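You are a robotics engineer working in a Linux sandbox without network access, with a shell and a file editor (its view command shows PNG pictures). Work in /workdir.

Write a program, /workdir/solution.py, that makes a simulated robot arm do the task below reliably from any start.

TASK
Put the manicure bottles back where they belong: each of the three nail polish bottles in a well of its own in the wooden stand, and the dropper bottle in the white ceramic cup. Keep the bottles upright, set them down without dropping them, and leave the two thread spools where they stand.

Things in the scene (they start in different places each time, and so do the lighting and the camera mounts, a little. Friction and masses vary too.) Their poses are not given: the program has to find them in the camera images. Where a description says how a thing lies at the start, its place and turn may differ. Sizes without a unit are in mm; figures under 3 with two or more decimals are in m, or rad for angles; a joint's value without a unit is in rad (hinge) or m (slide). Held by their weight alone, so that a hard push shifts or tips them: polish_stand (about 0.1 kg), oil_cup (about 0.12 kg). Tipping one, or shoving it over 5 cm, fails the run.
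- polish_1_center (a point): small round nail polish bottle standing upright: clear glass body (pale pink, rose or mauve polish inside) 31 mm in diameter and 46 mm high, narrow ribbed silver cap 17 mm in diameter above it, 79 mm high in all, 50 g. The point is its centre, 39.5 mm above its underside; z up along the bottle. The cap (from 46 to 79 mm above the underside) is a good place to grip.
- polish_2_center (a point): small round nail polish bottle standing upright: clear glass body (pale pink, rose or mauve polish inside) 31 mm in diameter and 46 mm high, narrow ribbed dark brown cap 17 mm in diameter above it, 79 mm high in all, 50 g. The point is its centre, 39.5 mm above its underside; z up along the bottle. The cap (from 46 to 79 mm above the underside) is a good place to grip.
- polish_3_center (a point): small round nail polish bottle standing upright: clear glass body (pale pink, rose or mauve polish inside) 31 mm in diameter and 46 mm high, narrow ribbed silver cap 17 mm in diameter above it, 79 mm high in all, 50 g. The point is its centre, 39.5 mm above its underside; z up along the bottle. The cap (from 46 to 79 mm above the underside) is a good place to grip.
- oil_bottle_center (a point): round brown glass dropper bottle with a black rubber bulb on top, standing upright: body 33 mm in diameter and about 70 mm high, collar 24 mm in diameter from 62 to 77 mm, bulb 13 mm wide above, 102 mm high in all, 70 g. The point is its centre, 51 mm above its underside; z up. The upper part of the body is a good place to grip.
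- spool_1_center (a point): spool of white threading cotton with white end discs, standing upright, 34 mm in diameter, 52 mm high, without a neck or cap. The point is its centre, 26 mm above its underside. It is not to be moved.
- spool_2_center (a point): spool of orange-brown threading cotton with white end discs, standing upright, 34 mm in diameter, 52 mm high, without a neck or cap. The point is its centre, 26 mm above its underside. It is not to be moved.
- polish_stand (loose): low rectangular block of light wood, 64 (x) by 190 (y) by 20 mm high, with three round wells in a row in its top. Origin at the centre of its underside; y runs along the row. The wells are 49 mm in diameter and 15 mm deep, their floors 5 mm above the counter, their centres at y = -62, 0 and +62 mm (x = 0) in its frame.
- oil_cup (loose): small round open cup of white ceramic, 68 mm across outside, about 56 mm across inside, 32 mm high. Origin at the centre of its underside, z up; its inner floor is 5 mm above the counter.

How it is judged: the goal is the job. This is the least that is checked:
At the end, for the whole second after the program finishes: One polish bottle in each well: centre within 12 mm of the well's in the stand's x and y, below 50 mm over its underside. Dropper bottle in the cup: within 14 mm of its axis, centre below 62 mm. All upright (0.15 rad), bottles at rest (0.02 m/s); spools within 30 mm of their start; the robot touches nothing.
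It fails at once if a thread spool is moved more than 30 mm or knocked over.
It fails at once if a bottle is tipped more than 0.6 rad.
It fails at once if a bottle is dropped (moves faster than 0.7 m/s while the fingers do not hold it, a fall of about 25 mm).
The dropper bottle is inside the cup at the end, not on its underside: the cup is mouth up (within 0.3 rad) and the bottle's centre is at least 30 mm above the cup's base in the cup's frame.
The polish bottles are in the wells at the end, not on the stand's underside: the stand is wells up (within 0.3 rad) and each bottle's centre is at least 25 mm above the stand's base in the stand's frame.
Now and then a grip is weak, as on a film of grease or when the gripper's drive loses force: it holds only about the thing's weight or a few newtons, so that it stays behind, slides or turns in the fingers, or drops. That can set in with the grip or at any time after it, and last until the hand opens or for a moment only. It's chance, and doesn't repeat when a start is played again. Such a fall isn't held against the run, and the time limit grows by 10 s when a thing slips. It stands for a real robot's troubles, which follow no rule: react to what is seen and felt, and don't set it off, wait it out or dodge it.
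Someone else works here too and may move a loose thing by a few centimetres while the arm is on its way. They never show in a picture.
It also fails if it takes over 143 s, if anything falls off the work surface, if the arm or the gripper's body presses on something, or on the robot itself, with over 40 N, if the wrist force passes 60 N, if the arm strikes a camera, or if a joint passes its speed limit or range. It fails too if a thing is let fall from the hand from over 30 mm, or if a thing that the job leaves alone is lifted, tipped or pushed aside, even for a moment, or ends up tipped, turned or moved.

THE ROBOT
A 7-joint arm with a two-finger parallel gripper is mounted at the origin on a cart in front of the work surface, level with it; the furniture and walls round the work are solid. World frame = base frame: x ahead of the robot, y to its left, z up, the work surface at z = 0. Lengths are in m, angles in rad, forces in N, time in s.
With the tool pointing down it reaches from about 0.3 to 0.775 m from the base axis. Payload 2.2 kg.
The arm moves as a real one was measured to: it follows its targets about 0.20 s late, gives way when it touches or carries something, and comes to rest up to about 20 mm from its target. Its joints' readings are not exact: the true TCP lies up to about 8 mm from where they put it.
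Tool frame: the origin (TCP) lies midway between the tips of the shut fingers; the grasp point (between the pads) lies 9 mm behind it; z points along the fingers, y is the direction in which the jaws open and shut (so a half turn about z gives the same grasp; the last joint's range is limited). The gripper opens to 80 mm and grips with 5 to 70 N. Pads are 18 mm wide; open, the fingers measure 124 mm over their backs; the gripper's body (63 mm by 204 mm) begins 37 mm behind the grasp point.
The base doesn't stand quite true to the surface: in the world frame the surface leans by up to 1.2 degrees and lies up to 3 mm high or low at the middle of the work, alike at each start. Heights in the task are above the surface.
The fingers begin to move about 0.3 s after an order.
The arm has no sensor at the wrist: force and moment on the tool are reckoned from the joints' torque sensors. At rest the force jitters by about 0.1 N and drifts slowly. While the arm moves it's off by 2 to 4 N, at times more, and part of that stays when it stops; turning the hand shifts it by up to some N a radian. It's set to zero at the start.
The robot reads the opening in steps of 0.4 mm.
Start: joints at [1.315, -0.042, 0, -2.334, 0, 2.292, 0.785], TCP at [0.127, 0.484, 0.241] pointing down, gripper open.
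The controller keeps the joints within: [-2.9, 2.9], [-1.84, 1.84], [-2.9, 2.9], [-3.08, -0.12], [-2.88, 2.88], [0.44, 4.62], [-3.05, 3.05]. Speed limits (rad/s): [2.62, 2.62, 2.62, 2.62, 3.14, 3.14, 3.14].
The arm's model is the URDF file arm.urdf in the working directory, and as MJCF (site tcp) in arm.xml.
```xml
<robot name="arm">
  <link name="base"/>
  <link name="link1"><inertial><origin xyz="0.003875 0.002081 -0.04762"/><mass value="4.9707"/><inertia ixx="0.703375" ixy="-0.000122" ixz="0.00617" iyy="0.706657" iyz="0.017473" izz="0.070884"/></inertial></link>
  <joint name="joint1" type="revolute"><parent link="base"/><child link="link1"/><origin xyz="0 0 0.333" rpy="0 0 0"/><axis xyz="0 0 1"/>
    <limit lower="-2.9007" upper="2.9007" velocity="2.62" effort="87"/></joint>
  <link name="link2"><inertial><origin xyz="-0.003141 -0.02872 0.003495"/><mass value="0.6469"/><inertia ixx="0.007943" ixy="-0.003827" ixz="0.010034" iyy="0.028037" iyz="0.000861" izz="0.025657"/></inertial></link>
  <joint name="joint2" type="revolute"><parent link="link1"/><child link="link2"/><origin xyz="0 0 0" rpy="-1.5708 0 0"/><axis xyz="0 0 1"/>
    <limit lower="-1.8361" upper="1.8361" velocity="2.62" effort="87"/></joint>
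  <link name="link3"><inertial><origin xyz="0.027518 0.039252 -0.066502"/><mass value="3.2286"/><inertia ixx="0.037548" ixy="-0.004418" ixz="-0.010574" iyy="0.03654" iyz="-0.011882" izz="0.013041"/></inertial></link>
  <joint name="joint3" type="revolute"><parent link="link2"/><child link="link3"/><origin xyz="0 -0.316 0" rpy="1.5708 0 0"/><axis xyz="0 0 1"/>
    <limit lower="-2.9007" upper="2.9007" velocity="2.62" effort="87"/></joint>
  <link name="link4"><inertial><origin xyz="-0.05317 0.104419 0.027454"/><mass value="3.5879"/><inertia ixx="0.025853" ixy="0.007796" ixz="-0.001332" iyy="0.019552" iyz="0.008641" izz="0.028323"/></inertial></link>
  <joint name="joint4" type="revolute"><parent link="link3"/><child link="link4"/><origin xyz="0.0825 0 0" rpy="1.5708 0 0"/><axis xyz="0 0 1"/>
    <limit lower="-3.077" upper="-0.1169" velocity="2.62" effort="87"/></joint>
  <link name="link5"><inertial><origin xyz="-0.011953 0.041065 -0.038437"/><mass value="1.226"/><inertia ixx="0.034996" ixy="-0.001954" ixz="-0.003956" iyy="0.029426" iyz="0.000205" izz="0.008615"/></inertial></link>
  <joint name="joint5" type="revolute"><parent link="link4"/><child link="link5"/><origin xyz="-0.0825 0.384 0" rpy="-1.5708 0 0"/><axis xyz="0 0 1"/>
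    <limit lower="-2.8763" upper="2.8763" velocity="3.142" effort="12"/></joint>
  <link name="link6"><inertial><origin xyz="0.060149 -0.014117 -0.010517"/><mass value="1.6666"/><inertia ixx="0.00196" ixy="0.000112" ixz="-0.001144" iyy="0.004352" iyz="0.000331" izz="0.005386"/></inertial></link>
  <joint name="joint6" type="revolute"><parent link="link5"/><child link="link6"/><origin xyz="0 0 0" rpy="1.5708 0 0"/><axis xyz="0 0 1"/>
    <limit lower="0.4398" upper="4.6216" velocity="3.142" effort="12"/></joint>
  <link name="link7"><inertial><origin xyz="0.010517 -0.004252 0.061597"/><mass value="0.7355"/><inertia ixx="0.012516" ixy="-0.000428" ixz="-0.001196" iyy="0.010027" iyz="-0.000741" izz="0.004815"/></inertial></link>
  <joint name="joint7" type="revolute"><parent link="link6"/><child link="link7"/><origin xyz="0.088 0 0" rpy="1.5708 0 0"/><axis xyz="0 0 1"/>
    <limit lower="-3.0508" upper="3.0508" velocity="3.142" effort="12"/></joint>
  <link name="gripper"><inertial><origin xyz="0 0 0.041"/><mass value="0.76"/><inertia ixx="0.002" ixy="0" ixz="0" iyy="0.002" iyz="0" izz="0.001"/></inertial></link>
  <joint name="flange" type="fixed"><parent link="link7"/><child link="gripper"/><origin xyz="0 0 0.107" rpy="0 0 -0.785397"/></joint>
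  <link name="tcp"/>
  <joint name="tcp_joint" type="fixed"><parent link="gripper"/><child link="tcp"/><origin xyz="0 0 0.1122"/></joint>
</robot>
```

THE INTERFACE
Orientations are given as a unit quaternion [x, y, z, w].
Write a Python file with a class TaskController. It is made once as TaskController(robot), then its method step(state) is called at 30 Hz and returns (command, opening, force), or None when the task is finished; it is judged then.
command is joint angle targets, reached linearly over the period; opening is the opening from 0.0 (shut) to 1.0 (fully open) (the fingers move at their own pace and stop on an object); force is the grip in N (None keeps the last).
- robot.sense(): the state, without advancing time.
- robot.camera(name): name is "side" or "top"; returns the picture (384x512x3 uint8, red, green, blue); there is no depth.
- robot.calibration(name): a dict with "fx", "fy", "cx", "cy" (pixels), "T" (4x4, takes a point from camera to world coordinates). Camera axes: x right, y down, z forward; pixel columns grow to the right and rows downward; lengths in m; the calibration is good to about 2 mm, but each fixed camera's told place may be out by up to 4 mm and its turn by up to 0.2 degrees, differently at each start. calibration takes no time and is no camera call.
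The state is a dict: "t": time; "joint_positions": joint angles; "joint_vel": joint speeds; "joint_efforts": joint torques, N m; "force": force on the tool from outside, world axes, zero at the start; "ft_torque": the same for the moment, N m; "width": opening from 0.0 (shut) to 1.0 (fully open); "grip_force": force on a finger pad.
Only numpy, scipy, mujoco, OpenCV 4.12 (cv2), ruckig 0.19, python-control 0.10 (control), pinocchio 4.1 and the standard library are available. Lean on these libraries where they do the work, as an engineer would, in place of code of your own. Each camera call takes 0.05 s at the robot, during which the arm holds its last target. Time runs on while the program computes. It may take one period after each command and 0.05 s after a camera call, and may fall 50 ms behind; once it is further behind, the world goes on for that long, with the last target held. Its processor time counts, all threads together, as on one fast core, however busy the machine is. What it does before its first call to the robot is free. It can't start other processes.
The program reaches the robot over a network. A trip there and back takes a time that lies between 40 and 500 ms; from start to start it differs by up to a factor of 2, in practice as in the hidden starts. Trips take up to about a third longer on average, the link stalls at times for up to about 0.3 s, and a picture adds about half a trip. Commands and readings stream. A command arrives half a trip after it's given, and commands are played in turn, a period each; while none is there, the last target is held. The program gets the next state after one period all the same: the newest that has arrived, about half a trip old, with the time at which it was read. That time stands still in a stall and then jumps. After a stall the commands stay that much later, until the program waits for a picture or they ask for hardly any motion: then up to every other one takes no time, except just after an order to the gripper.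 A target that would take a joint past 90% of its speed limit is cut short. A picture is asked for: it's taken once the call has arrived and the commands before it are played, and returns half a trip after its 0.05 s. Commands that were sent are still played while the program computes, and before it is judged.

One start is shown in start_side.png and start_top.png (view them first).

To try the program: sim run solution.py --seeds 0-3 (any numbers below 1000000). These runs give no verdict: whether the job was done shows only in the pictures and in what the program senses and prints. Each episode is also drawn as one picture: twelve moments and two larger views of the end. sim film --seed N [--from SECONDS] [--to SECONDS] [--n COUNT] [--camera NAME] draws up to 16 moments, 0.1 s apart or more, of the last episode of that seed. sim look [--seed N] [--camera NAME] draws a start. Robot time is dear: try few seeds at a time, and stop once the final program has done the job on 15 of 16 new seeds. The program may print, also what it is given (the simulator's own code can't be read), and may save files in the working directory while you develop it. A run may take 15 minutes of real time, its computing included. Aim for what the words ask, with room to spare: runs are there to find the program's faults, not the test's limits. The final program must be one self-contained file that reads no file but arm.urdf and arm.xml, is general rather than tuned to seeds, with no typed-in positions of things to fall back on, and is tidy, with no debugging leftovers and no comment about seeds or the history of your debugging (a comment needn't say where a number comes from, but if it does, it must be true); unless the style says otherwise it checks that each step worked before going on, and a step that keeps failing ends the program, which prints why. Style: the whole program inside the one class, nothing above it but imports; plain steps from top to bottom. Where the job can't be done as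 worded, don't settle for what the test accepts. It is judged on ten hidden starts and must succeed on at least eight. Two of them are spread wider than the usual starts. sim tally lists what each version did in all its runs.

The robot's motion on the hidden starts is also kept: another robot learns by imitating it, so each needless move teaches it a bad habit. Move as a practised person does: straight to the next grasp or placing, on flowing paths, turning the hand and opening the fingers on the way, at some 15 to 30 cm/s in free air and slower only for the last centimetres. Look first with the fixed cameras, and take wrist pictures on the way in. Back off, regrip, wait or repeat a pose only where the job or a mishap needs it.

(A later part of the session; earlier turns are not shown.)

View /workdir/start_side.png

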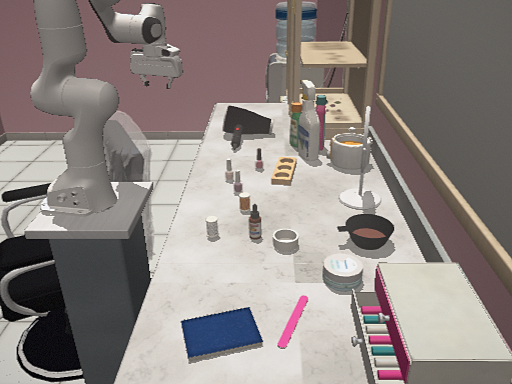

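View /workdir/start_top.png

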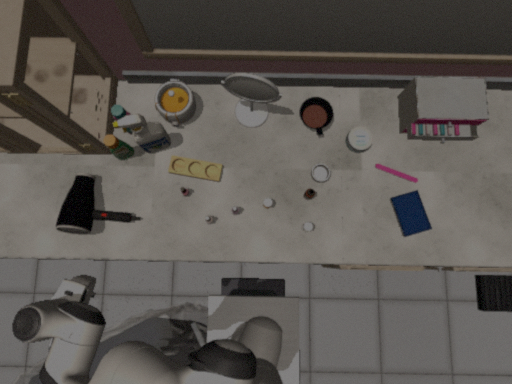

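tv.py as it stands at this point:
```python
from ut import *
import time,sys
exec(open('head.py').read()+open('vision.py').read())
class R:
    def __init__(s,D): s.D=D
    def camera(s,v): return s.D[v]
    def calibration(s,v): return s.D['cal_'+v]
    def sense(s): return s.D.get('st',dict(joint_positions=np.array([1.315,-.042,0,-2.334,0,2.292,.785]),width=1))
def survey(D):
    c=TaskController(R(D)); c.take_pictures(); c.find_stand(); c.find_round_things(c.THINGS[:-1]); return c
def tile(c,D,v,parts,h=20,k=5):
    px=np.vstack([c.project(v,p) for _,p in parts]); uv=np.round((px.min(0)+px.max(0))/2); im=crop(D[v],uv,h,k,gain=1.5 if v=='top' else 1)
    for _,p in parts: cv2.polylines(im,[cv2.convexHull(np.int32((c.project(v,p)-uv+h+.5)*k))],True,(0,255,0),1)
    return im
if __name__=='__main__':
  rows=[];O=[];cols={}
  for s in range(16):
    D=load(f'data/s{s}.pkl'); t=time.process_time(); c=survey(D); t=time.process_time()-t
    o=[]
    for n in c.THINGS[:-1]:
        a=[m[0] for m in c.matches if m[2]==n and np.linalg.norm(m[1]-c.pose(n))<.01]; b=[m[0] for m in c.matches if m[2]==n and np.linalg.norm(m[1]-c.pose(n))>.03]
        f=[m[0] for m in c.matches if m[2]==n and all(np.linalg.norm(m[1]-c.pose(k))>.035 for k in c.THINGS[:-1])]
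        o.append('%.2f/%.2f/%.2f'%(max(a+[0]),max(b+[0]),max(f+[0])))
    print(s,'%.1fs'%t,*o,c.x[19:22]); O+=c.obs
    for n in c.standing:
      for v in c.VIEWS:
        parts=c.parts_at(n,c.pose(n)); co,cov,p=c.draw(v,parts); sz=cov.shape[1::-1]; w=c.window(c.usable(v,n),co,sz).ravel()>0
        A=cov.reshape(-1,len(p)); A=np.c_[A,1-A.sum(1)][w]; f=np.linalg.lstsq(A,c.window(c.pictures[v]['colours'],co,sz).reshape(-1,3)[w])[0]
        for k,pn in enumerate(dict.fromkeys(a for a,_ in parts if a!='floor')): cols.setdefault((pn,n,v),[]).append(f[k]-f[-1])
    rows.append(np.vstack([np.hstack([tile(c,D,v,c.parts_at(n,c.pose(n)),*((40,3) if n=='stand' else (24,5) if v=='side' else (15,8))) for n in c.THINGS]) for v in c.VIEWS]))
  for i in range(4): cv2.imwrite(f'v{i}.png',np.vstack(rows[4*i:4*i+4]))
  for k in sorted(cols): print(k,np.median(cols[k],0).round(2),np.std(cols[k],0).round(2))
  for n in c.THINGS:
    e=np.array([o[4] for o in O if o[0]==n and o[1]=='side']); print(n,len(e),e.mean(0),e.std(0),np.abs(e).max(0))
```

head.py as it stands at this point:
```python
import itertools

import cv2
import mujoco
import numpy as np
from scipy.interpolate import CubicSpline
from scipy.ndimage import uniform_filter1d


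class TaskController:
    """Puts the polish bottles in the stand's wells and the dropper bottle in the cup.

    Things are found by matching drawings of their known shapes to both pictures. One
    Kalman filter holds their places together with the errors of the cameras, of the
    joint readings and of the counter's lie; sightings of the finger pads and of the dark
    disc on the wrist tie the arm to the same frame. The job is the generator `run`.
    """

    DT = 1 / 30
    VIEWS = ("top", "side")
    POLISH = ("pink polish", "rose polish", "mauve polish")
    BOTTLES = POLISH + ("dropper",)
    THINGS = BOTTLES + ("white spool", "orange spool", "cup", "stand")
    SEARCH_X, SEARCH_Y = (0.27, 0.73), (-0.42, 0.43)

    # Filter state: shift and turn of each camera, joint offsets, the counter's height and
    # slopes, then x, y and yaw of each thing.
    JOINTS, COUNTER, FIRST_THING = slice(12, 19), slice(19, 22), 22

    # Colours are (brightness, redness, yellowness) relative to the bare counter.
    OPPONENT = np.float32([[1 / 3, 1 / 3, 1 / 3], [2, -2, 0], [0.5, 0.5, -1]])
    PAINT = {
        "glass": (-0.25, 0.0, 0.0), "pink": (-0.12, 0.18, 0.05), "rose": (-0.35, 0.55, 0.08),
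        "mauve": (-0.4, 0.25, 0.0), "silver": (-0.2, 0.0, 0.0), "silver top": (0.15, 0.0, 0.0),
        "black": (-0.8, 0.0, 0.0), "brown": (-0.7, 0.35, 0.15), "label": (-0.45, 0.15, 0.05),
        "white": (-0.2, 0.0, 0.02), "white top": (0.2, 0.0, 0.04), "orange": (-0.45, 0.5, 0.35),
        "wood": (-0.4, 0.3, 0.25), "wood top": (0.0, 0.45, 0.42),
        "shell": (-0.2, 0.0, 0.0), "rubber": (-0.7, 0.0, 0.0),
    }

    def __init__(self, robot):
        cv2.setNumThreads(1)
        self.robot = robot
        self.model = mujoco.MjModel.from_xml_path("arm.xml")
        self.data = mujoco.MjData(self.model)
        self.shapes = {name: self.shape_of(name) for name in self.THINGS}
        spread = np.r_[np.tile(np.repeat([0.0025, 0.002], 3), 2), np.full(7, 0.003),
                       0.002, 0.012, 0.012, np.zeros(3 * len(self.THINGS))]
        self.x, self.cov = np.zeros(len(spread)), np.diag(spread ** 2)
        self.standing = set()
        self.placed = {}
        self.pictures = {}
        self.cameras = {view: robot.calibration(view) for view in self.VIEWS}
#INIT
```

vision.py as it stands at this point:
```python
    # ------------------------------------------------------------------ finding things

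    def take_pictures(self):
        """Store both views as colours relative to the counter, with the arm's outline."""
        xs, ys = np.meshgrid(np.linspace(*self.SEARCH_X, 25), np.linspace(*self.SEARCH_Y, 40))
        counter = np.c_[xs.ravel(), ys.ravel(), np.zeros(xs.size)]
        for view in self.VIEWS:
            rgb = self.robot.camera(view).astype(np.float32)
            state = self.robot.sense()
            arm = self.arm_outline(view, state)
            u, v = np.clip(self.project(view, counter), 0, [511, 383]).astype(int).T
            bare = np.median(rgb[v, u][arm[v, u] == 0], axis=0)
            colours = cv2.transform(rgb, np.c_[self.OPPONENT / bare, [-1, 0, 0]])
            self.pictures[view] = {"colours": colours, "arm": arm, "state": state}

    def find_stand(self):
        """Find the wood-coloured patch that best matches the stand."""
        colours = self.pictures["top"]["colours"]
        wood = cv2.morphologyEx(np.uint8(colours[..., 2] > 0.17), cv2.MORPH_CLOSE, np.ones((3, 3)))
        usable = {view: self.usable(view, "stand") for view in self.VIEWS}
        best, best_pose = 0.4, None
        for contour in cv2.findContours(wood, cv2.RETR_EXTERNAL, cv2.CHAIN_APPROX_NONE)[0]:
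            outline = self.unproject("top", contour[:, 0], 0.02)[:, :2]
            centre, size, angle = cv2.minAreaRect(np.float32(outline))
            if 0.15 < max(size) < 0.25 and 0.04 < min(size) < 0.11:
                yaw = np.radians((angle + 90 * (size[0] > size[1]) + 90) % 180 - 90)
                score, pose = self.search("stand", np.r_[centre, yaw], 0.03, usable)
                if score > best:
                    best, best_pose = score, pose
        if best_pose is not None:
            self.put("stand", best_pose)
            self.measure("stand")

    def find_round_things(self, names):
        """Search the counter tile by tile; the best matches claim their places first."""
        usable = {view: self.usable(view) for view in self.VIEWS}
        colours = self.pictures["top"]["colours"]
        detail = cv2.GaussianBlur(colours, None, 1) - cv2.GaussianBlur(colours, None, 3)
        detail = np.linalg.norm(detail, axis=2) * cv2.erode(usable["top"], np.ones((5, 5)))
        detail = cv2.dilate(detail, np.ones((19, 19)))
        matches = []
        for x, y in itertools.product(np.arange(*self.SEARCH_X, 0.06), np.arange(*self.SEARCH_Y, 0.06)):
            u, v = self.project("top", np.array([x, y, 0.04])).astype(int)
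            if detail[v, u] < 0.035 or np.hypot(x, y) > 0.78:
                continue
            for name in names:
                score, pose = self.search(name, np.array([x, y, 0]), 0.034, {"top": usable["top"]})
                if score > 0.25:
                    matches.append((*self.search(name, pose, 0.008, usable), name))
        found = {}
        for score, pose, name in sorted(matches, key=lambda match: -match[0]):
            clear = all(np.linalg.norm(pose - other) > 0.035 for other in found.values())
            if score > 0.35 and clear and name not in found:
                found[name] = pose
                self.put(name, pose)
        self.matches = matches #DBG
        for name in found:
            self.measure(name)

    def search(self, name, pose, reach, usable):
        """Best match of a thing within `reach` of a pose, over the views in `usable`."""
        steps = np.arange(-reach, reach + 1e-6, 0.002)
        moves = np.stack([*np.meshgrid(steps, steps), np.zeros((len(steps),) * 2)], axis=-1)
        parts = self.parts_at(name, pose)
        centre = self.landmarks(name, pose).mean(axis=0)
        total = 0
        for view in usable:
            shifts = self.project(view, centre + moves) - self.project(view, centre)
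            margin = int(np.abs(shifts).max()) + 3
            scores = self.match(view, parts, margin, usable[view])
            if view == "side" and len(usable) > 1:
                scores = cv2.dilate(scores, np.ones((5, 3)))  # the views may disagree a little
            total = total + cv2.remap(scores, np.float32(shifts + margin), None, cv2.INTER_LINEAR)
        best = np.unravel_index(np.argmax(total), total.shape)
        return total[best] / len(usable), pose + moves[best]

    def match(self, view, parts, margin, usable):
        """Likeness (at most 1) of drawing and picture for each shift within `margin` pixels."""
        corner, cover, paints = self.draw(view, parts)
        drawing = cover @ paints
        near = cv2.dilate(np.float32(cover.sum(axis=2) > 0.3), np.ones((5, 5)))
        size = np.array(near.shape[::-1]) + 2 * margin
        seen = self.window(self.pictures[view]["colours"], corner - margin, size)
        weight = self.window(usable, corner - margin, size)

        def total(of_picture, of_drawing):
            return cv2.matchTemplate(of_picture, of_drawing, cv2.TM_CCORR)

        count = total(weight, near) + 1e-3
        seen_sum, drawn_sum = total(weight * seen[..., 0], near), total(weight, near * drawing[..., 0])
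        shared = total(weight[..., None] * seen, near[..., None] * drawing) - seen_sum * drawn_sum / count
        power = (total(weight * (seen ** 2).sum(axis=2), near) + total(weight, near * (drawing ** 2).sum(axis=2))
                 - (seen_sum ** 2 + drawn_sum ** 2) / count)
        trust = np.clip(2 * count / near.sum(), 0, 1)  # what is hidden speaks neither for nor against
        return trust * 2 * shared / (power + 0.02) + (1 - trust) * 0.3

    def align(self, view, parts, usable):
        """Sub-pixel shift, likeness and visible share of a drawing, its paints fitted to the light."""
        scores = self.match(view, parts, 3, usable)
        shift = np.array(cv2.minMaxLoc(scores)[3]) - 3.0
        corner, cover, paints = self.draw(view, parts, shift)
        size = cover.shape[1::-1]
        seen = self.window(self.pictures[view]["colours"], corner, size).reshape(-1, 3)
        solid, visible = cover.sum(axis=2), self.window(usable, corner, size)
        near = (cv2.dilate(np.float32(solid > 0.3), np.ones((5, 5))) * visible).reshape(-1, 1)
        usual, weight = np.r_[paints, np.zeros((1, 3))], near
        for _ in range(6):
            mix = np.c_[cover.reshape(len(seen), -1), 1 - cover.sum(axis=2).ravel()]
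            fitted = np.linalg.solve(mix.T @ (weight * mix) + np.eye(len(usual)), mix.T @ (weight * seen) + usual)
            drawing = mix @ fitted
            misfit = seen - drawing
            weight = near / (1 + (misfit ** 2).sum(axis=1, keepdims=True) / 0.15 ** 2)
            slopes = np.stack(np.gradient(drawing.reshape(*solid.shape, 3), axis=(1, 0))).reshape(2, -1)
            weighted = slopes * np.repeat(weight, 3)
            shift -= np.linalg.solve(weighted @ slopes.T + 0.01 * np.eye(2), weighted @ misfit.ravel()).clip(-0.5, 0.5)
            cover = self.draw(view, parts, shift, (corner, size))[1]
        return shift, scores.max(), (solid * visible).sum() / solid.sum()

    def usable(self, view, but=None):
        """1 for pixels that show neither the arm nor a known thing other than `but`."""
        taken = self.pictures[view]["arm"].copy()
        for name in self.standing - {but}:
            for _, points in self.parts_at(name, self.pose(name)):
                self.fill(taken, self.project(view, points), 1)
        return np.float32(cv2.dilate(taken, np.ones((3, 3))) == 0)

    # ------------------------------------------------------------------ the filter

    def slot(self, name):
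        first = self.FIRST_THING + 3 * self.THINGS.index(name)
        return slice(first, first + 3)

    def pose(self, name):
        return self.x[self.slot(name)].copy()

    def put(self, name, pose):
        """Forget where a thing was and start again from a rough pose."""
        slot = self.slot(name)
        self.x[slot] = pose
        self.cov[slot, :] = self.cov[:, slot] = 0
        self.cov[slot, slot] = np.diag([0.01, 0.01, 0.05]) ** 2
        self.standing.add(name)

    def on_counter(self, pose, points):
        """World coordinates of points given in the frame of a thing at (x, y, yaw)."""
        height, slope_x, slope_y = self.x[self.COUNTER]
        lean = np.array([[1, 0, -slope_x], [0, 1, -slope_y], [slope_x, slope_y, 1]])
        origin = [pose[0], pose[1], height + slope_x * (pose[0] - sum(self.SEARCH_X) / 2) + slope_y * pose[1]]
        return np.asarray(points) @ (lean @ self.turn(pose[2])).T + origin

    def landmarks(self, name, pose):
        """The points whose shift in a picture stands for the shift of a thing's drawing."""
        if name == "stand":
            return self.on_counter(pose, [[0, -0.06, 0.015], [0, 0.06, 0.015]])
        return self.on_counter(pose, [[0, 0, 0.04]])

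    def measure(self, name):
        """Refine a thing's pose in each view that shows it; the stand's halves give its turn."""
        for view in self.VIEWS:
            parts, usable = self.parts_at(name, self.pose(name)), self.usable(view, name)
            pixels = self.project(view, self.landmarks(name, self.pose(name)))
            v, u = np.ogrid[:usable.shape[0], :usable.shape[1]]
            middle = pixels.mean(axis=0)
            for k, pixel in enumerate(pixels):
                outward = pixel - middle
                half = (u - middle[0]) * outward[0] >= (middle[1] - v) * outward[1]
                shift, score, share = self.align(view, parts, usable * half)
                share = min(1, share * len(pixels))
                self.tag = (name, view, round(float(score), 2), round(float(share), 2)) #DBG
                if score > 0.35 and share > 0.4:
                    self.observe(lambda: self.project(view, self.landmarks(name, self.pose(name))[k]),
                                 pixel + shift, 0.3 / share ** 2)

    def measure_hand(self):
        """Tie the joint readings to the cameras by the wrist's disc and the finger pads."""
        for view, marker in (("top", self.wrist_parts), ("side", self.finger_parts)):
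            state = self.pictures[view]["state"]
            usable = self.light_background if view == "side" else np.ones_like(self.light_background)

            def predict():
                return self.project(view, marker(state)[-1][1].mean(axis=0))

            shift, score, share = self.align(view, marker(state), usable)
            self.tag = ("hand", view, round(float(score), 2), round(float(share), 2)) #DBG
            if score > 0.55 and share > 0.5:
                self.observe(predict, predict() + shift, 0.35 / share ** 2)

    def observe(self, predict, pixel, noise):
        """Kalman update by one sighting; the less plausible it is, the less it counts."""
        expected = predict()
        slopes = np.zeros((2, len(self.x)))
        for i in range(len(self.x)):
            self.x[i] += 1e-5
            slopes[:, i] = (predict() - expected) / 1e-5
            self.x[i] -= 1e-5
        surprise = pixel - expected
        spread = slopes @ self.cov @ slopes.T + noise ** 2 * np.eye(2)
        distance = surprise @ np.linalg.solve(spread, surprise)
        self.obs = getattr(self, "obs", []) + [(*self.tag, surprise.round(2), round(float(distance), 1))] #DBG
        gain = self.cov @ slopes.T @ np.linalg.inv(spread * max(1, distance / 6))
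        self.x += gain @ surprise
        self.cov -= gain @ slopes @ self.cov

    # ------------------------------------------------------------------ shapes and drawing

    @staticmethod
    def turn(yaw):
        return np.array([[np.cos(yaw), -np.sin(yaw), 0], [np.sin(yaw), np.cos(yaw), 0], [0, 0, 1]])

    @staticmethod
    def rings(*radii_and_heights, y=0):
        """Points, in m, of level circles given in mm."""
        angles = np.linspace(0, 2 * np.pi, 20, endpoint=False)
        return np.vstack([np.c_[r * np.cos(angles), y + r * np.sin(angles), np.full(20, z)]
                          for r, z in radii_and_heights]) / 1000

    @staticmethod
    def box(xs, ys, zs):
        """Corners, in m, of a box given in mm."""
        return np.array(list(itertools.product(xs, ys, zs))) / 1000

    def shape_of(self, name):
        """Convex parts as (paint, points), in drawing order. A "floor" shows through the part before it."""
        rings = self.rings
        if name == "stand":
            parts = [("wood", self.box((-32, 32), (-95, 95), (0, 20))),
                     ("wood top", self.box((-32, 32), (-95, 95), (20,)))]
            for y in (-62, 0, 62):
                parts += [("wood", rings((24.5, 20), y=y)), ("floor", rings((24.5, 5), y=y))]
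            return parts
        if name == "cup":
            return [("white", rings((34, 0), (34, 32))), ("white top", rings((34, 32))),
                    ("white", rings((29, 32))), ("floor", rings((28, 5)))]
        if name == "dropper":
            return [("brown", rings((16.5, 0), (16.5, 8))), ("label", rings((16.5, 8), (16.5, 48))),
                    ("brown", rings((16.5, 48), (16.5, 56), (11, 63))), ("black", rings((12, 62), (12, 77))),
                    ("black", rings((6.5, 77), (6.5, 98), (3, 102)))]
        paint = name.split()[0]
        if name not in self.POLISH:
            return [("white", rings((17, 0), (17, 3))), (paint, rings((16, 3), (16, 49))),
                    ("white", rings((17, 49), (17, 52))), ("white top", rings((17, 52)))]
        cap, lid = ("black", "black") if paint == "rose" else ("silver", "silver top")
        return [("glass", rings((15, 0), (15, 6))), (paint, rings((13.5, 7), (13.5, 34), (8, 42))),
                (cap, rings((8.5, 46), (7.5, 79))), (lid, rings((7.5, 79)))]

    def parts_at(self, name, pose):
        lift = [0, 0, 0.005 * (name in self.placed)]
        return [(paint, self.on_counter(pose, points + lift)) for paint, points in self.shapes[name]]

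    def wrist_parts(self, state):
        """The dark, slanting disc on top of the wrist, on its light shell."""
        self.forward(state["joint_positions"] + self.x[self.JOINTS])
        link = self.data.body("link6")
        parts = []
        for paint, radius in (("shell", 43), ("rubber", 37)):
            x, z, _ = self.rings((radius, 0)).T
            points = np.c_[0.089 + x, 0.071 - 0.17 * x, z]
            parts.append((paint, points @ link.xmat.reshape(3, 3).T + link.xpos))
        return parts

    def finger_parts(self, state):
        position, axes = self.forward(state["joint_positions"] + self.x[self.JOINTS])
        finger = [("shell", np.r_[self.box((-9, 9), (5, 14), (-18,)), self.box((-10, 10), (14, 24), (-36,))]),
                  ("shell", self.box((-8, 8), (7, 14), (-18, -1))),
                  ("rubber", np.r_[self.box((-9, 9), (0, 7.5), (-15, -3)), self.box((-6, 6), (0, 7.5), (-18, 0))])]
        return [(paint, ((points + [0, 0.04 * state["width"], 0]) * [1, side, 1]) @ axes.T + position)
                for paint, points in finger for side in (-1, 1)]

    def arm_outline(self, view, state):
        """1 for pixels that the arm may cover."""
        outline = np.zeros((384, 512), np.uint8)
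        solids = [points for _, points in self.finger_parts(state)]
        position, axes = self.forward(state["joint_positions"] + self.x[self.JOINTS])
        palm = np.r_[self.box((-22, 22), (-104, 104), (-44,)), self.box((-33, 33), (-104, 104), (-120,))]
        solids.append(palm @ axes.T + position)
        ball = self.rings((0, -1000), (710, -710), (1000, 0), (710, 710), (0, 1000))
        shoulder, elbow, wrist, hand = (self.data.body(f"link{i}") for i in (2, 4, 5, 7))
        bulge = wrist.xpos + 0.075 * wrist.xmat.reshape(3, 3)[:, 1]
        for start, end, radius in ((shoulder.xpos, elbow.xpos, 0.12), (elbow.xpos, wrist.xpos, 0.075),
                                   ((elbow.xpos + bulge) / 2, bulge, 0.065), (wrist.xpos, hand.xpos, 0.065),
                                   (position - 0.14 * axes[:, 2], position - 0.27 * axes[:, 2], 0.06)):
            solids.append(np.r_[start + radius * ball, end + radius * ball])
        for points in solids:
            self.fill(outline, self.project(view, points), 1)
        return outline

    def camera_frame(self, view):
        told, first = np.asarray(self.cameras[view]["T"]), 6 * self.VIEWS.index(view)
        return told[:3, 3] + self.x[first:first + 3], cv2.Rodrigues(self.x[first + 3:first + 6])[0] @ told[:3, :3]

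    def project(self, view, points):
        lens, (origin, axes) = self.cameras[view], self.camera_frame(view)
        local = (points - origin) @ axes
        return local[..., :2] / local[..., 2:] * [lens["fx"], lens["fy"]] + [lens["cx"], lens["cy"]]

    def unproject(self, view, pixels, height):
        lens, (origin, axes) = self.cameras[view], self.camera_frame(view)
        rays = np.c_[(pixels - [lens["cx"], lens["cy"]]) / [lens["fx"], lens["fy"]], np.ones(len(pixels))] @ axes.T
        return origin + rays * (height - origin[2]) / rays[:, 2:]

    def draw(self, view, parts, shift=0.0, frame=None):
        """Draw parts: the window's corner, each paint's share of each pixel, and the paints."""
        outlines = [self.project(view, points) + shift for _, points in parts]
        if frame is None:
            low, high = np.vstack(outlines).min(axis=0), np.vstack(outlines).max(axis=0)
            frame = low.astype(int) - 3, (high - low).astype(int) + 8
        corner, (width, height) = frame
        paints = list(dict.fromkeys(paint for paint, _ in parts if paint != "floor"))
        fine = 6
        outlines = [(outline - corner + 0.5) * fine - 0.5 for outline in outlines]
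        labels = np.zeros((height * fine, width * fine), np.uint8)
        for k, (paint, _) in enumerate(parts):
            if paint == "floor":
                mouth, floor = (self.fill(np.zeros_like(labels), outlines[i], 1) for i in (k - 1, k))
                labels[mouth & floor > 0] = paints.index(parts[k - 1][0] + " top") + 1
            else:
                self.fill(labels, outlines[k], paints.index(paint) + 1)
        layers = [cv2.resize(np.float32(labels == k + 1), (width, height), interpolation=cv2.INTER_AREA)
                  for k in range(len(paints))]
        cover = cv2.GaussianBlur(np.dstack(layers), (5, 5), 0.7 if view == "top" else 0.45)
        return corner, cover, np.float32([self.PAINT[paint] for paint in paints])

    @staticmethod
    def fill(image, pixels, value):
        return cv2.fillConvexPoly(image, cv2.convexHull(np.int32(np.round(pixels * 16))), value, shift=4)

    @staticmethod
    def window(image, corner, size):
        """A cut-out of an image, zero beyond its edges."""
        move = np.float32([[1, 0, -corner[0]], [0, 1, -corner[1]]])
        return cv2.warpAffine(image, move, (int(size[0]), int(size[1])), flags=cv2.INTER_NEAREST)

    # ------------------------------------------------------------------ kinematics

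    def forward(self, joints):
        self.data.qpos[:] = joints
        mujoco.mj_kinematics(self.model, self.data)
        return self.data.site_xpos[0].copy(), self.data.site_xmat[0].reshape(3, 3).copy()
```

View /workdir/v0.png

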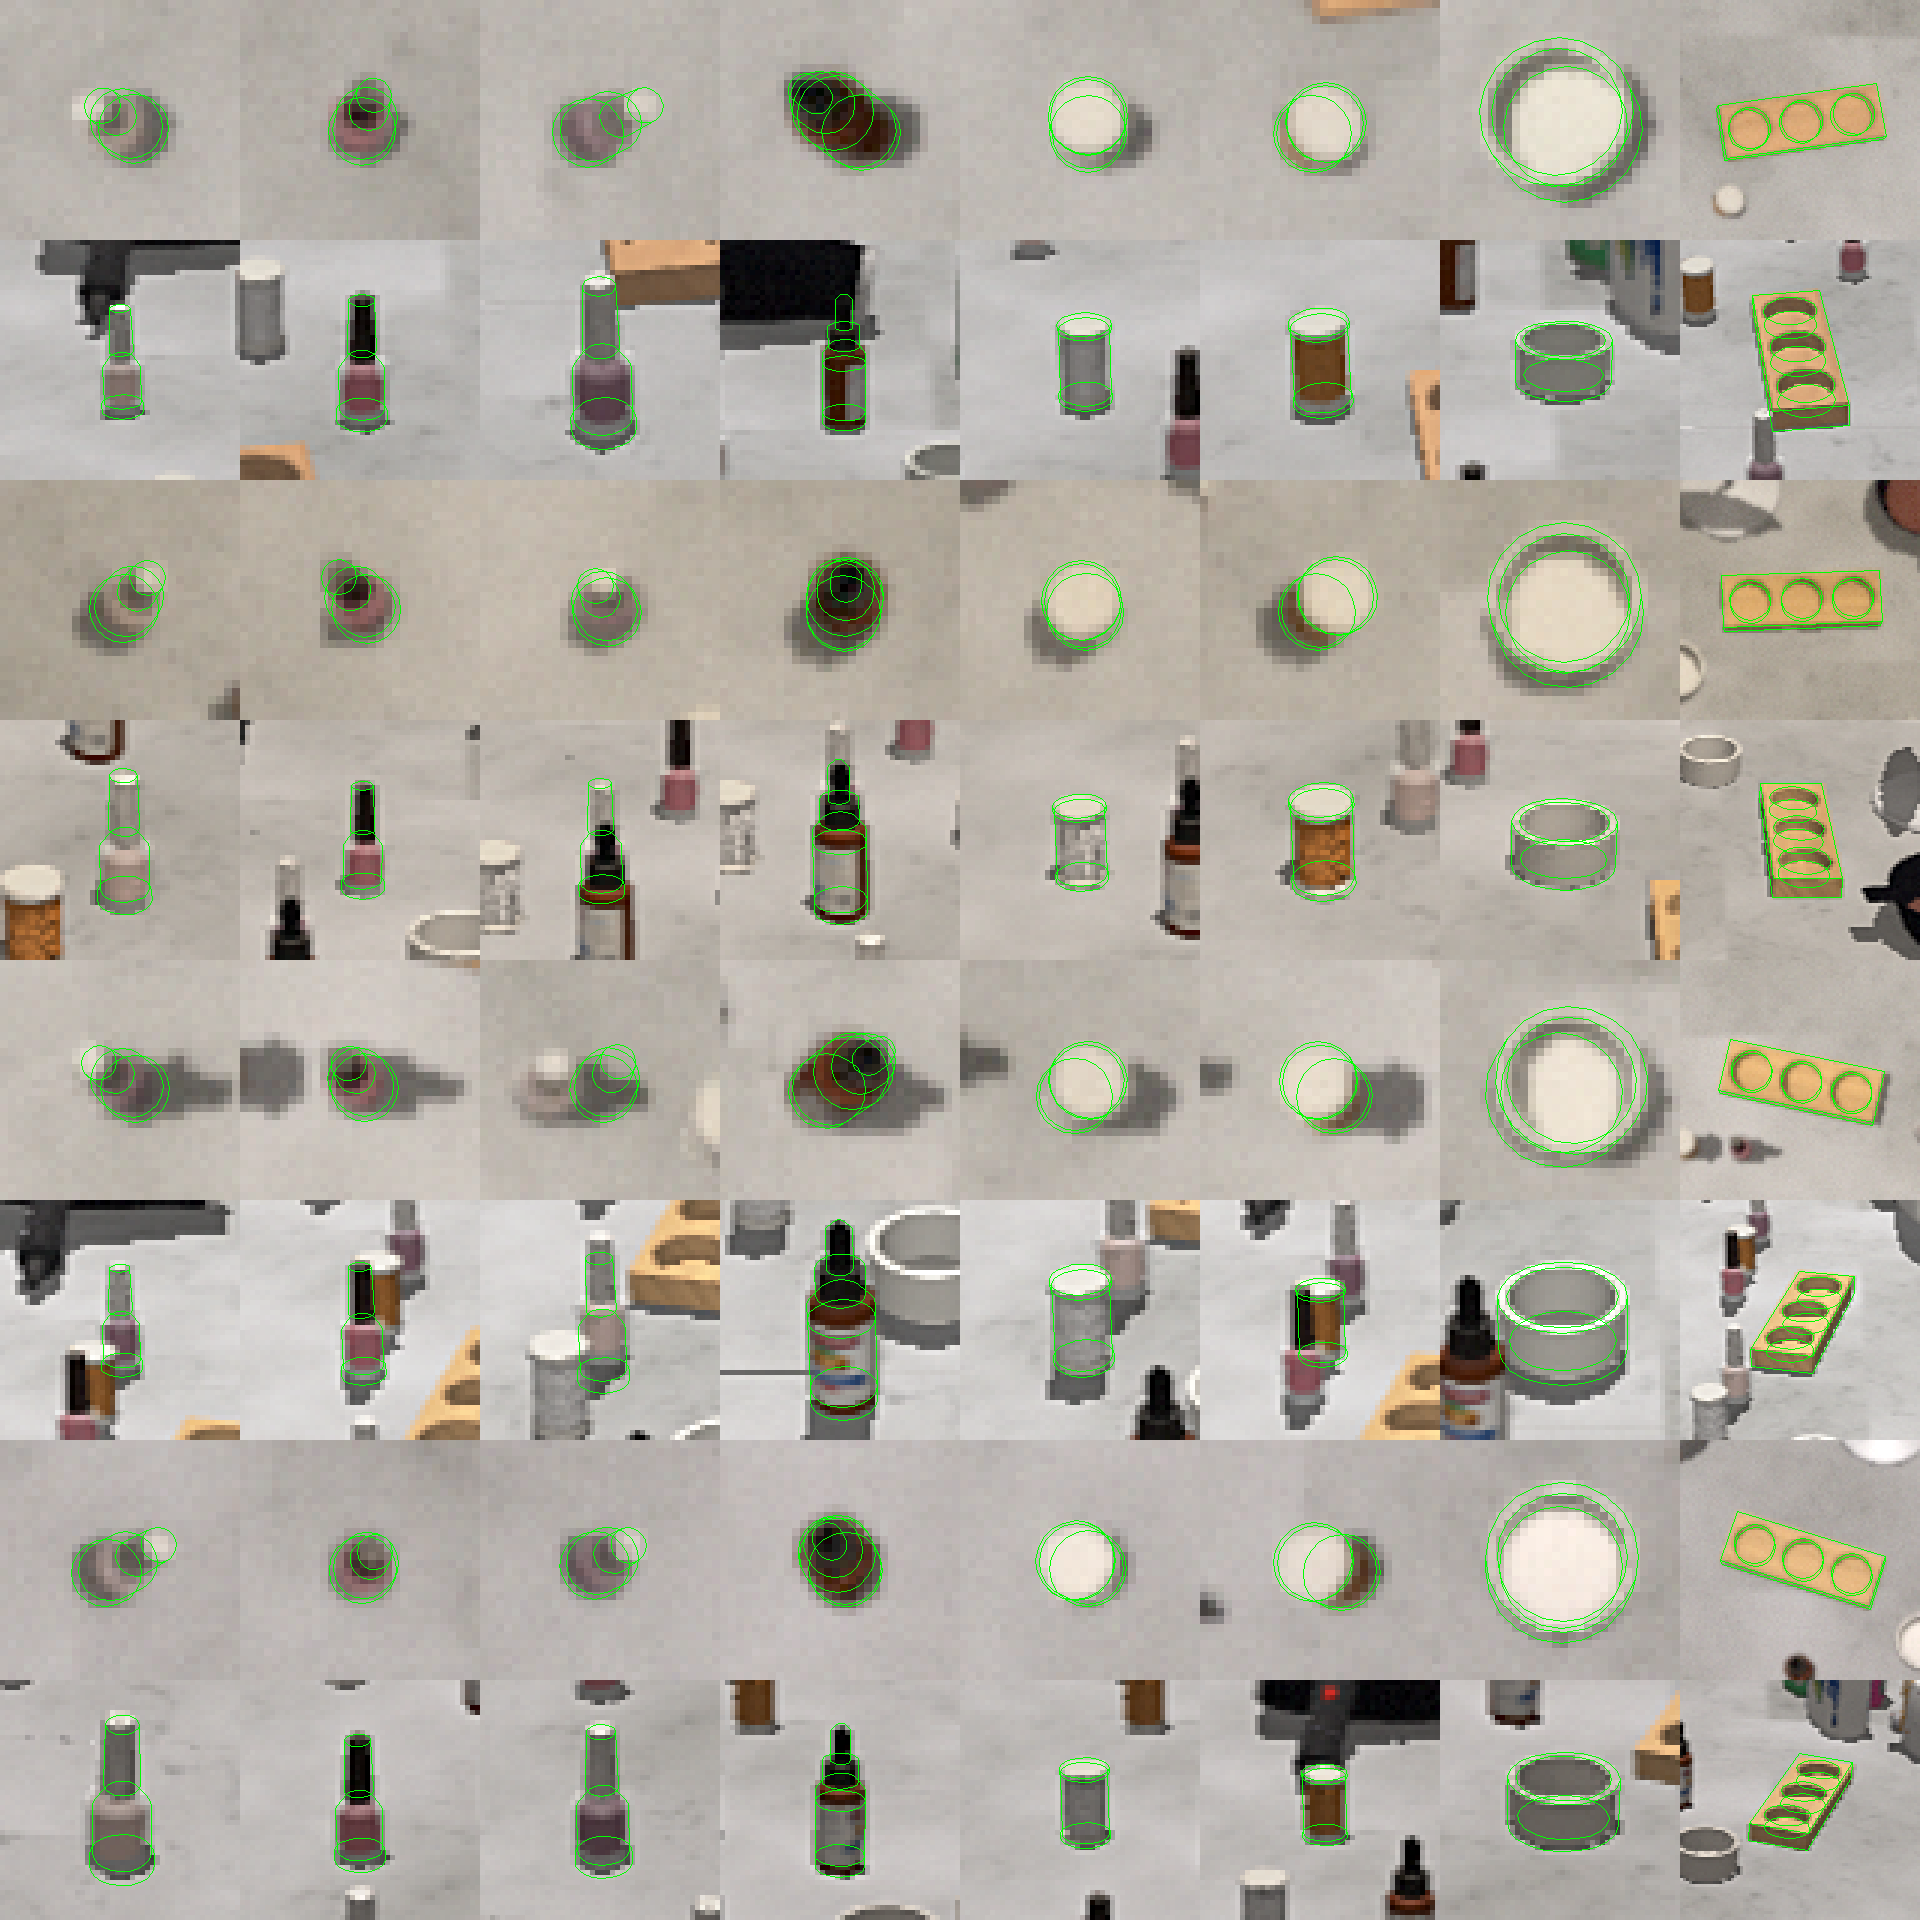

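```bash
cd /workdir; cat > ed.py <<'E'
import re
def sub(f,a,b):
    s=open(f).read(); assert s.count(a)==1,(s.count(a),a); open(f,'w').write(s.replace(a,b))
def method(f,name,new):
    s=open(f).read(); m=re.search(r'    def %s\(.*?(?=\n    def |\n    @|\n    # ---|\Z)'%name,s,re.S); open(f,'w').write(s[:m.start()]+new.strip('\n')+'\n'+s[m.end():])
E
python - <<'E'
from ed import *
s=open('head.py').read(); a=s.index('    OPPONENT'); b=s.index('    def __init__')
open('head.py','w').write(s[:a]+'''    OPPONENT = np.float32([[1 / 3, 1 / 3, 1 / 3], [3, -3, 0], [0.5, 0.5, -1]])
    PAINT = {
        "glass": (-0.33, 0.0, 0.0), "pink": (-0.3, 0.18, 0.04), "rose": (-0.42, 0.48, 0.05),
        "mauve": (-0.44, 0.2, 0.01), "pink top": (-0.05, 0.2, 0.04), "rose top": (-0.25, 0.55, 0.05),
        "mauve top": (-0.25, 0.25, 0.01), "silver": (-0.38, 0.03, 0.02), "silver top": (0.14, 0.0, 0.01),
        "black": (-0.76, 0.07, 0.03), "black top": (-0.55, 0.12, 0.04), "brown": (-0.67, 0.5, 0.15),
        "label": (-0.48, 0.1, 0.03), "white": (-0.35, 0.02, 0.02), "white top": (0.18, 0.02, 0.03),
        "orange": (-0.52, 0.47, 0.22), "wood": (-0.54, 0.33, 0.17), "wood top": (-0.06, 0.63, 0.35),
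        "shadow": (-0.42, 0.0, 0.0), "shell": (-0.2, 0.0, 0.0), "rubber": (-0.7, 0.0, 0.0),
    }

'''+s[b:])
sub('head.py','        self.pictures = {}\n','        self.pictures = {}\n        self.shadow = np.zeros(2)  # how far a shadow falls per unit of height\n')
f='vision.py'
method(f,'parts_at','''
    def parts_at(self, name, pose, shaded=True):
        """A thing's parts in the world, preceded by their shadows on the counter."""
        lift = [0, 0, 0.005 * (name in self.placed)]
        parts = [(paint, self.on_counter(pose, points + lift)) for paint, points in self.shapes[name]]
        if not shaded or name in self.placed:
            return parts
        return [("shadow", world + local[:, 2:] * np.r_[self.shadow, -1])
                for (_, world), (_, local) in zip(parts, self.shapes[name]) if np.ptp(local[:, 2]) > 0] + parts
''')
sub(f,'for _, points in self.parts_at(name, self.pose(name)):','for _, points in self.parts_at(name, self.pose(name), shaded=False):')
sub(f,'''        cap, lid = ("black", "black") if paint == "rose" else ("silver", "silver top")
        return [("glass", rings((15, 0), (15, 6))), (paint, rings((13.5, 7), (13.5, 34), (8, 42))),
                (cap, rings((8.5, 46), (7.5, 79))), (lid, rings((7.5, 79)))]''','''        cap = "black" if paint == "rose" else "silver"
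        g = getattr(self, "G", [14, 6, 13, 7, 33, 7, 42, 8.5, 46, 7.5, 79, 7])
        return [("glass", rings((g[0], 0), (g[0], g[1]))), (paint, rings((g[2], g[3]), (g[2], g[4]))),
                (paint + " top", rings((g[2], g[4]), (g[5], g[6]))),
                (cap, rings((g[7], g[8]), (g[9], 79))), (cap + " top", rings((g[11], 79)))]''')
method(f,'find_round_things','''
    def find_round_things(self, names):
        """Search the counter tile by tile for likely spots and share them out among the things."""
        usable = {view: self.usable(view) for view in self.VIEWS}
        colours = self.pictures["top"]["colours"]
        detail = cv2.GaussianBlur(colours, None, 1) - cv2.GaussianBlur(colours, None, 3)
        detail = np.linalg.norm(detail, axis=2) * cv2.erode(usable["top"], np.ones((5, 5)))
        detail = cv2.dilate(detail, np.ones((23, 23)))
        spots = []
        for x, y in itertools.product(np.arange(*self.SEARCH_X, 0.08), np.arange(*self.SEARCH_Y, 0.08)):
            u, v = self.project("top", np.array([x, y, 0.04])).astype(int)
            if detail[v, u] < 0.035 or np.hypot(x, y) > 0.76:
                continue
            for name in names:
                score, pose = self.search(name, np.array([x, y, 0]), 0.044, usable)
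                if score > 0.25:
                    spots.append((score, pose, name))
        self.share_out(spots)
        if not self.shadow.any():
            self.find_light()
        for _ in range(2):
            spots = [(*self.search(name, pose, 0.024, self.usable_around(pose)), name)
                     for score, pose, name in spots if sum(s > score for s, _, n in spots if n == name) < 7]
            self.standing -= set(names)
            found = self.share_out(spots)
            spots = [spot for spot in spots if spot[0] > 0.4]
        self.matches = spots #DBG
        for name in found:
            self.measure(name)

    def share_out(self, spots):
        """Let the best matches claim their places first."""
        found = {}
        for score, pose, name in sorted(spots, key=lambda spot: -spot[0]):
            if score > 0.4 and name not in found and all(np.linalg.norm(pose - p) > 0.035 for p in found.values()):
                found[name] = pose
                self.put(name, pose)
        return list(found)

    def find_light(self):
        """Choose the shadow direction that covers the most dark and the least bright counter."""
        darkness = (-self.pictures["top"]["colours"][..., 0] - 0.2).clip(-0.2, 0.2) * self.usable("top")
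        solids = [points for name in self.standing for _, points in self.parts_at(name, self.pose(name), False)
                  if np.ptp(points[:, 2]) > 0.012]
        ends, points = np.cumsum([len(solid) for solid in solids])[:-1], np.vstack(solids)

        def covered(shadow):
            shade = np.zeros(darkness.shape, np.uint8)
            for pixels in np.split(self.project("top", points + points[:, 2:] * np.r_[shadow, -1]), ends):
                self.fill(shade, pixels, 1)
            return darkness[shade > 0].sum()

        for step, count in ((0.25, 6), (0.08, 2), (0.03, 1)):
            grid = itertools.product(range(-count, count + 1), repeat=2)
            self.shadow = max(self.shadow + step * np.array(list(grid)), key=covered)
''')
method(f,'usable','''
    def usable(self, view, *but):
        """1 for pixels that show neither the arm nor a known thing other than those named."""
        taken = self.pictures[view]["arm"].copy()
        for name in self.standing - set(but):
            for _, points in self.parts_at(name, self.pose(name), shaded=False):
                self.fill(taken, self.project(view, points), 1)
        return np.float32(cv2.dilate(taken, np.ones((3, 3))) == 0)

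    def usable_around(self, pose):
        """Usable pixels of both views, whatever is thought to stand at this pose."""
        here = [name for name in self.standing if np.linalg.norm((self.pose(name) - pose)[:2]) < 0.035]
        return {view: self.usable(view, *here) for view in self.VIEWS}
''')
sub('tv.py',"tile(c,D,v,c.parts_at(n,c.pose(n)),","tile(c,D,v,c.parts_at(n,c.pose(n),False),")
sub('tv.py',"c.x[19:22]);","c.x[19:22],c.shadow);")
sub('tv.py',"f=np.linalg.lstsq(A,c.window(c.pictures[v]['colours'],co,sz).reshape(-1,3)[w])[0]","f=np.linalg.solve(A.T@A+.3*np.eye(len(p)+1),A.T@c.window(c.pictures[v]['colours'],co,sz).reshape(-1,3)[w]+.3*np.r_[p,[[0,0,0]]])")
sub('tv.py',"  for n in c.THINGS:\n","  for k in [('white','cup','side'),('pink','pink polish','side'),('silver','pink polish','side'),('black','dropper','side'),('wood','stand','side')]: print(k,np.array(cols[k])[:,0].round(2))\n  for n in c.THINGS:\n")
E
OMP_NUM_THREADS=1 python tv.py
```

```text
0 4.0s 0.69/0.78/0.00 0.89/0.69/0.00 0.90/0.72/0.00 0.79/0.60/0.00 0.88/0.67/0.00 0.88/0.68/0.00 0.84/0.49/0.00 [-0.0001 -0.0099 -0.0074] [ 0.03 -0.16]
1 3.5s 0.83/0.72/0.00 0.90/0.62/0.00 0.77/0.79/0.00 0.82/0.61/0.00 0.82/0.66/0.48 0.89/0.52/0.00 0.82/0.44/0.00 [-0.0011 -0.0033 -0.0113] [-0.11  0.13]
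2 3.7s 0.84/0.78/0.00 0.88/0.73/0.00 0.88/0.83/0.00 0.85/0.61/0.00 0.85/0.64/0.00 0.79/0.61/0.00 0.75/0.45/0.00 [ 0.0005 -0.004  -0.0091] [ 0.   -0.47]
3 3.2s 0.82/0.78/0.00 0.90/0.71/0.00 0.90/0.87/0.00 0.90/0.59/0.00 0.85/0.60/0.46 0.84/0.70/0.00 0.82/0.52/0.00 [-0.0006  0.003  -0.0123] [-0.03 -0.08]
4 3.4s 0.75/0.75/0.00 0.90/0.73/0.00 0.88/0.81/0.00 0.91/0.54/0.00 0.80/0.65/0.49 0.91/0.54/0.00 0.81/0.00/0.00 [-0.0007 -0.0068 -0.0039] [-0.08 -0.03]
5 3.7s 0.71/0.79/0.00 0.88/0.69/0.00 0.85/0.84/0.00 0.85/0.65/0.00 0.00/0.50/0.00 0.82/0.53/0.00 0.69/0.00/0.00 [-0.0002 -0.0002 -0.0059] [0.05 0.08]
6 3.1s 0.82/0.79/0.00 0.90/0.70/0.00 0.89/0.85/0.00 0.87/0.62/0.00 0.83/0.63/0.54 0.88/0.57/0.00 0.82/0.00/0.00 [-0.0002 -0.0003 -0.0118] [-0.11 -0.03]
7 3.7s 0.76/0.71/0.00 0.89/0.69/0.00 0.86/0.71/0.00 0.90/0.63/0.00 0.86/0.69/0.00 0.86/0.65/0.00 0.83/0.00/0.00 [-0.0004 -0.0029 -0.0106] [-0.08 -0.03]
8 3.3s 0.77/0.74/0.00 0.89/0.65/0.00 0.87/0.83/0.00 0.89/0.62/0.00 0.66/0.56/0.00 0.81/0.51/0.00 0.57/0.00/0.00 [-0.0008  0.0013 -0.0108] [-0.08 -0.03]
9 3.2s 0.77/0.87/0.00 0.90/0.74/0.00 0.89/0.89/0.00 0.89/0.63/0.00 0.87/0.70/0.51 0.91/0.61/0.00 0.83/0.00/0.00 [-0.     -0.0064 -0.0087] [-0.19 -0.03]
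10 3.1s 0.82/0.78/0.00 0.91/0.59/0.00 0.87/0.79/0.00 0.85/0.59/0.00 0.55/0.67/0.00 0.90/0.59/0.00 0.64/0.00/0.00 [ 0.0002 -0.0088 -0.0105] [0.05 0.08]
11 3.8s 0.83/0.81/0.00 0.87/0.73/0.00 0.88/0.78/0.00 0.85/0.57/0.00 0.82/0.67/0.50 0.92/0.63/0.00 0.46/0.42/0.42 [ 0.0003 -0.0084 -0.0084] [-0.61 -0.61]
12 3.1s 0.81/0.75/0.41 0.76/0.69/0.00 0.86/0.85/0.00 0.88/0.59/0.00 0.78/0.65/0.44 0.80/0.58/0.00 0.79/0.41/0.00 [-0.0006  0.0013 -0.0057] [-0.08 -0.08]
13 3.0s 0.87/0.77/0.00 0.86/0.65/0.00 0.89/0.87/0.00 0.88/0.58/0.00 0.83/0.65/0.00 0.88/0.61/0.00 0.86/0.00/0.00 [ 0.0002 -0.0065 -0.013 ] [-0.08  0.  ]
14 3.0s 0.84/0.77/0.00 0.88/0.68/0.00 0.87/0.81/0.00 0.88/0.59/0.00 0.75/0.58/0.00 0.88/0.51/0.00 0.76/0.00/0.00 [-0.0011 -0.0025 -0.0054] [0.19 0.16]
15 3.2s 0.69/0.83/0.00 0.93/0.68/0.00 0.87/0.79/0.00 0.89/0.62/0.00 0.80/0.58/0.52 0.76/0.60/0.00 0.83/0.00/0.00 [-0.0007 -0.0072 -0.0055] [0.   0.16]
('black', 'dropper', 'side') [-0.74  0.04  0.01] [0.09 0.1  0.03]
('black', 'dropper', 'top') [-0.77  0.11  0.04] [0.08 0.03 0.01]
('black', 'rose polish', 'side') [-0.83  0.05  0.02] [0.13 0.05 0.01]
('black', 'rose polish', 'top') [-0.88  0.24  0.04] [0.09 0.12 0.02]
('black top', 'rose polish', 'side') [-0.53  0.13  0.04] [0.09 0.04 0.01]
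('black top', 'rose polish', 'top') [-0.39  0.08  0.04] [0.07 0.02 0.01]
('brown', 'dropper', 'side') [-0.67  0.41  0.13] [0.09 0.09 0.03]
('brown', 'dropper', 'top') [-0.7   0.69  0.2 ] [0.07 0.11 0.04]
('glass', 'mauve polish', 'side') [-0.39 -0.04  0.  ] [0.1  0.02 0.01]
('glass', 'mauve polish', 'top') [-0.38 -0.07  0.  ] [0.11 0.04 0.01]
('glass', 'pink polish', 'side') [-0.35 -0.03 -0.01] [0.11 0.01 0.01]
('glass', 'pink polish', 'top') [-0.39 -0.03 -0.01] [0.1  0.05 0.01]
('glass', 'rose polish', 'side') [-0.39 -0.08 -0.01] [0.1  0.03 0.  ]
('glass', 'rose polish', 'top') [-0.36 -0.18 -0.02] [0.14 0.08 0.01]
('label', 'dropper', 'side') [-0.43  0.1   0.03] [0.1  0.05 0.02]
('label', 'dropper', 'top') [-0.63 -0.05 -0.01] [0.1  0.09 0.03]
('mauve', 'mauve polish', 'side') [-0.55  0.24  0.01] [0.09 0.06 0.01]
('mauve', 'mauve polish', 'top') [-0.51  0.15  0.01] [0.11 0.06 0.01]
('mauve top', 'mauve polish', 'side') [-0.28  0.19  0.01] [0.07 0.04 0.01]
('mauve top', 'mauve polish', 'top') [-0.29  0.27  0.01] [0.08 0.07 0.03]
('orange', 'orange spool', 'side') [-0.54  0.48  0.23] [0.09 0.09 0.05]
('orange', 'orange spool', 'top') [-0.55  0.39  0.17] [0.1  0.05 0.03]
('pink', 'pink polish', 'side') [-0.38  0.21  0.05] [0.15 0.03 0.02]
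('pink', 'pink polish', 'top') [-0.46  0.13  0.03] [0.13 0.03 0.01]
('pink top', 'pink polish', 'side') [-0.19  0.13  0.04] [0.19 0.04 0.02]
('pink top', 'pink polish', 'top') [-0.12  0.19  0.05] [0.13 0.04 0.03]
('rose', 'rose polish', 'side') [-0.52  0.51  0.06] [0.09 0.09 0.01]
('rose', 'rose polish', 'top') [-0.54  0.34  0.05] [0.09 0.11 0.01]
('rose top', 'rose polish', 'side') [-0.39  0.36  0.05] [0.08 0.08 0.02]
('rose top', 'rose polish', 'top') [-0.26  0.57  0.06] [0.05 0.06 0.02]
('shadow', 'cup', 'side') [-0.42 -0.01 -0.01] [0.29 0.03 0.01]
('shadow', 'cup', 'top') [-0.27  0.01  0.  ] [0.22 0.06 0.02]
('shadow', 'dropper', 'side') [-0.39 -0.05 -0.01] [0.24 0.07 0.02]
('shadow', 'dropper', 'top') [-0.36 -0.05 -0.01] [0.2  0.05 0.01]
('shadow', 'mauve polish', 'side') [-0.51  0.02  0.  ] [0.19 0.02 0.01]
('shadow', 'mauve polish', 'top') [-0.47  0.01  0.01] [0.15 0.03 0.01]
('shadow', 'orange spool', 'side') [-0.41  0.02  0.  ] [0.27 0.03 0.02]
('shadow', 'orange spool', 'top') [-0.39 -0.    0.  ] [0.25 0.02 0.01]
('shadow', 'pink polish', 'side') [-0.51  0.03  0.01] [0.26 0.02 0.01]
('shadow', 'pink polish', 'top') [-0.5   0.01  0.01] [0.16 0.03 0.01]
('shadow', 'rose polish', 'side') [-0.51  0.03  0.01] [0.23 0.04 0.01]
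('shadow', 'rose polish', 'top') [-0.5   0.01  0.  ] [0.18 0.06 0.01]
('shadow', 'stand', 'side') [-0.4  -0.09 -0.06] [0.24 0.18 0.09]
('shadow', 'stand', 'top') [-0.18 -0.14 -0.07] [0.21 0.16 0.07]
('shadow', 'white spool', 'side') [-0.4  0.   0. ] [0.21 0.03 0.01]
('shadow', 'white spool', 'top') [-0.39  0.01  0.01] [0.22 0.02 0.01]
('silver', 'mauve polish', 'side') [-0.45  0.04  0.02] [0.1  0.01 0.  ]
('silver', 'mauve polish', 'top') [-0.62  0.08  0.02] [0.09 0.02 0.01]
('silver', 'pink polish', 'side') [-0.41  0.04  0.02] [0.11 0.01 0.  ]
('silver', 'pink polish', 'top') [-0.55  0.08  0.03] [0.11 0.02 0.01]
('silver top', 'mauve polish', 'side') [0.22 0.03 0.01] [0.05 0.06 0.03]
('silver top', 'mauve polish', 'top') [0.14 0.02 0.  ] [0.07 0.06 0.05]
('silver top', 'pink polish', 'side') [0.23 0.02 0.01] [0.07 0.04 0.02]
('silver top', 'pink polish', 'top') [ 0.14 -0.    0.  ] [0.08 0.04 0.04]
('white', 'cup', 'side') [-0.36  0.03  0.02] [0.13 0.02 0.01]
('white', 'cup', 'top') [-0.48  0.03  0.02] [0.11 0.02 0.01]
('white', 'orange spool', 'side') [-0.31 -0.14 -0.05] [0.17 0.05 0.03]
('white', 'orange spool', 'top') [-0.2  -0.15 -0.06] [0.2  0.07 0.03]
('white', 'white spool', 'side') [-0.32  0.03  0.02] [0.11 0.01 0.01]
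('white', 'white spool', 'top') [-0.34  0.04  0.02] [0.12 0.01 0.01]
('white top', 'cup', 'side') [0.32 0.01 0.02] [0.1  0.08 0.05]
('white top', 'cup', 'top') [ 0.14 -0.    0.  ] [0.1  0.06 0.05]
('white top', 'orange spool', 'side') [0.15 0.05 0.05] [0.05 0.05 0.02]
('white top', 'orange spool', 'top') [0.12 0.03 0.02] [0.07 0.07 0.05]
('white top', 'white spool', 'side') [0.14 0.04 0.04] [0.04 0.05 0.02]
('white top', 'white spool', 'top') [0.12 0.03 0.02] [0.07 0.07 0.05]
('wood', 'stand', 'side') [-0.54  0.35  0.18] [0.1  0.06 0.04]
('wood', 'stand', 'top') [-0.6   0.31  0.15] [0.07 0.05 0.03]
('wood top', 'stand', 'side') [-0.07  0.64  0.35] [0.04 0.09 0.03]
('wood top', 'stand', 'top') [-0.08  0.62  0.36] [0.04 0.17 0.04]
('white', 'cup', 'side') [-0.41 -0.24 -0.3  -0.48 -0.39 -0.47 -0.36 -0.45 -0.33 -0.33 -0.11 -0.06 -0.46 -0.36 -0.15 -0.39]
('pink', 'pink polish', 'side') [-0.25 -0.19 -0.34 -0.47 -0.29 -0.7  -0.37 -0.56 -0.38 -0.55 -0.21 -0.12 -0.43 -0.44 -0.31 -0.46]
('silver', 'pink polish', 'side') [-0.34 -0.2  -0.4  -0.5  -0.36 -0.56 -0.41 -0.56 -0.42 -0.44 -0.24 -0.16 -0.48 -0.47 -0.37 -0.37]
('black', 'dropper', 'side') [-0.67 -0.77 -0.82 -0.85 -0.67 -0.72 -0.83 -0.68 -0.7  -0.63 -0.57 -0.63 -0.8  -0.82 -0.75 -0.86]
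('wood', 'stand', 'side') [-0.54 -0.39 -0.54 -0.57 -0.53 -0.68 -0.49 -0.56 -0.44 -0.52 -0.32 -0.29 -0.65 -0.54 -0.46 -0.57]
pink polish 16 [0.0169 0.0263] [0.2384 0.2954] [0.48 0.56]
rose polish 15 [0.2373 0.4673] [0.3061 0.6682] [0.87 1.85]
mauve polish 15 [-0.0973 -0.3113] [0.2611 0.763 ] [0.61 2.55]
dropper 16 [-0.0206 -0.1681] [0.2854 0.5697] [0.76 1.18]
white spool 15 [-0.2067  0.0273] [0.2994 1.448 ] [0.79 5.3 ]
orange spool 14 [-0.4471 -0.2793] [0.3539 0.3228] [0.99 0.74]
cup 15 [-0.07   -0.2353] [0.2592 0.2574] [0.47 0.96]
stand 32 [0.0022 0.2706] [1.1537 0.8873] [3.2  2.29]
```

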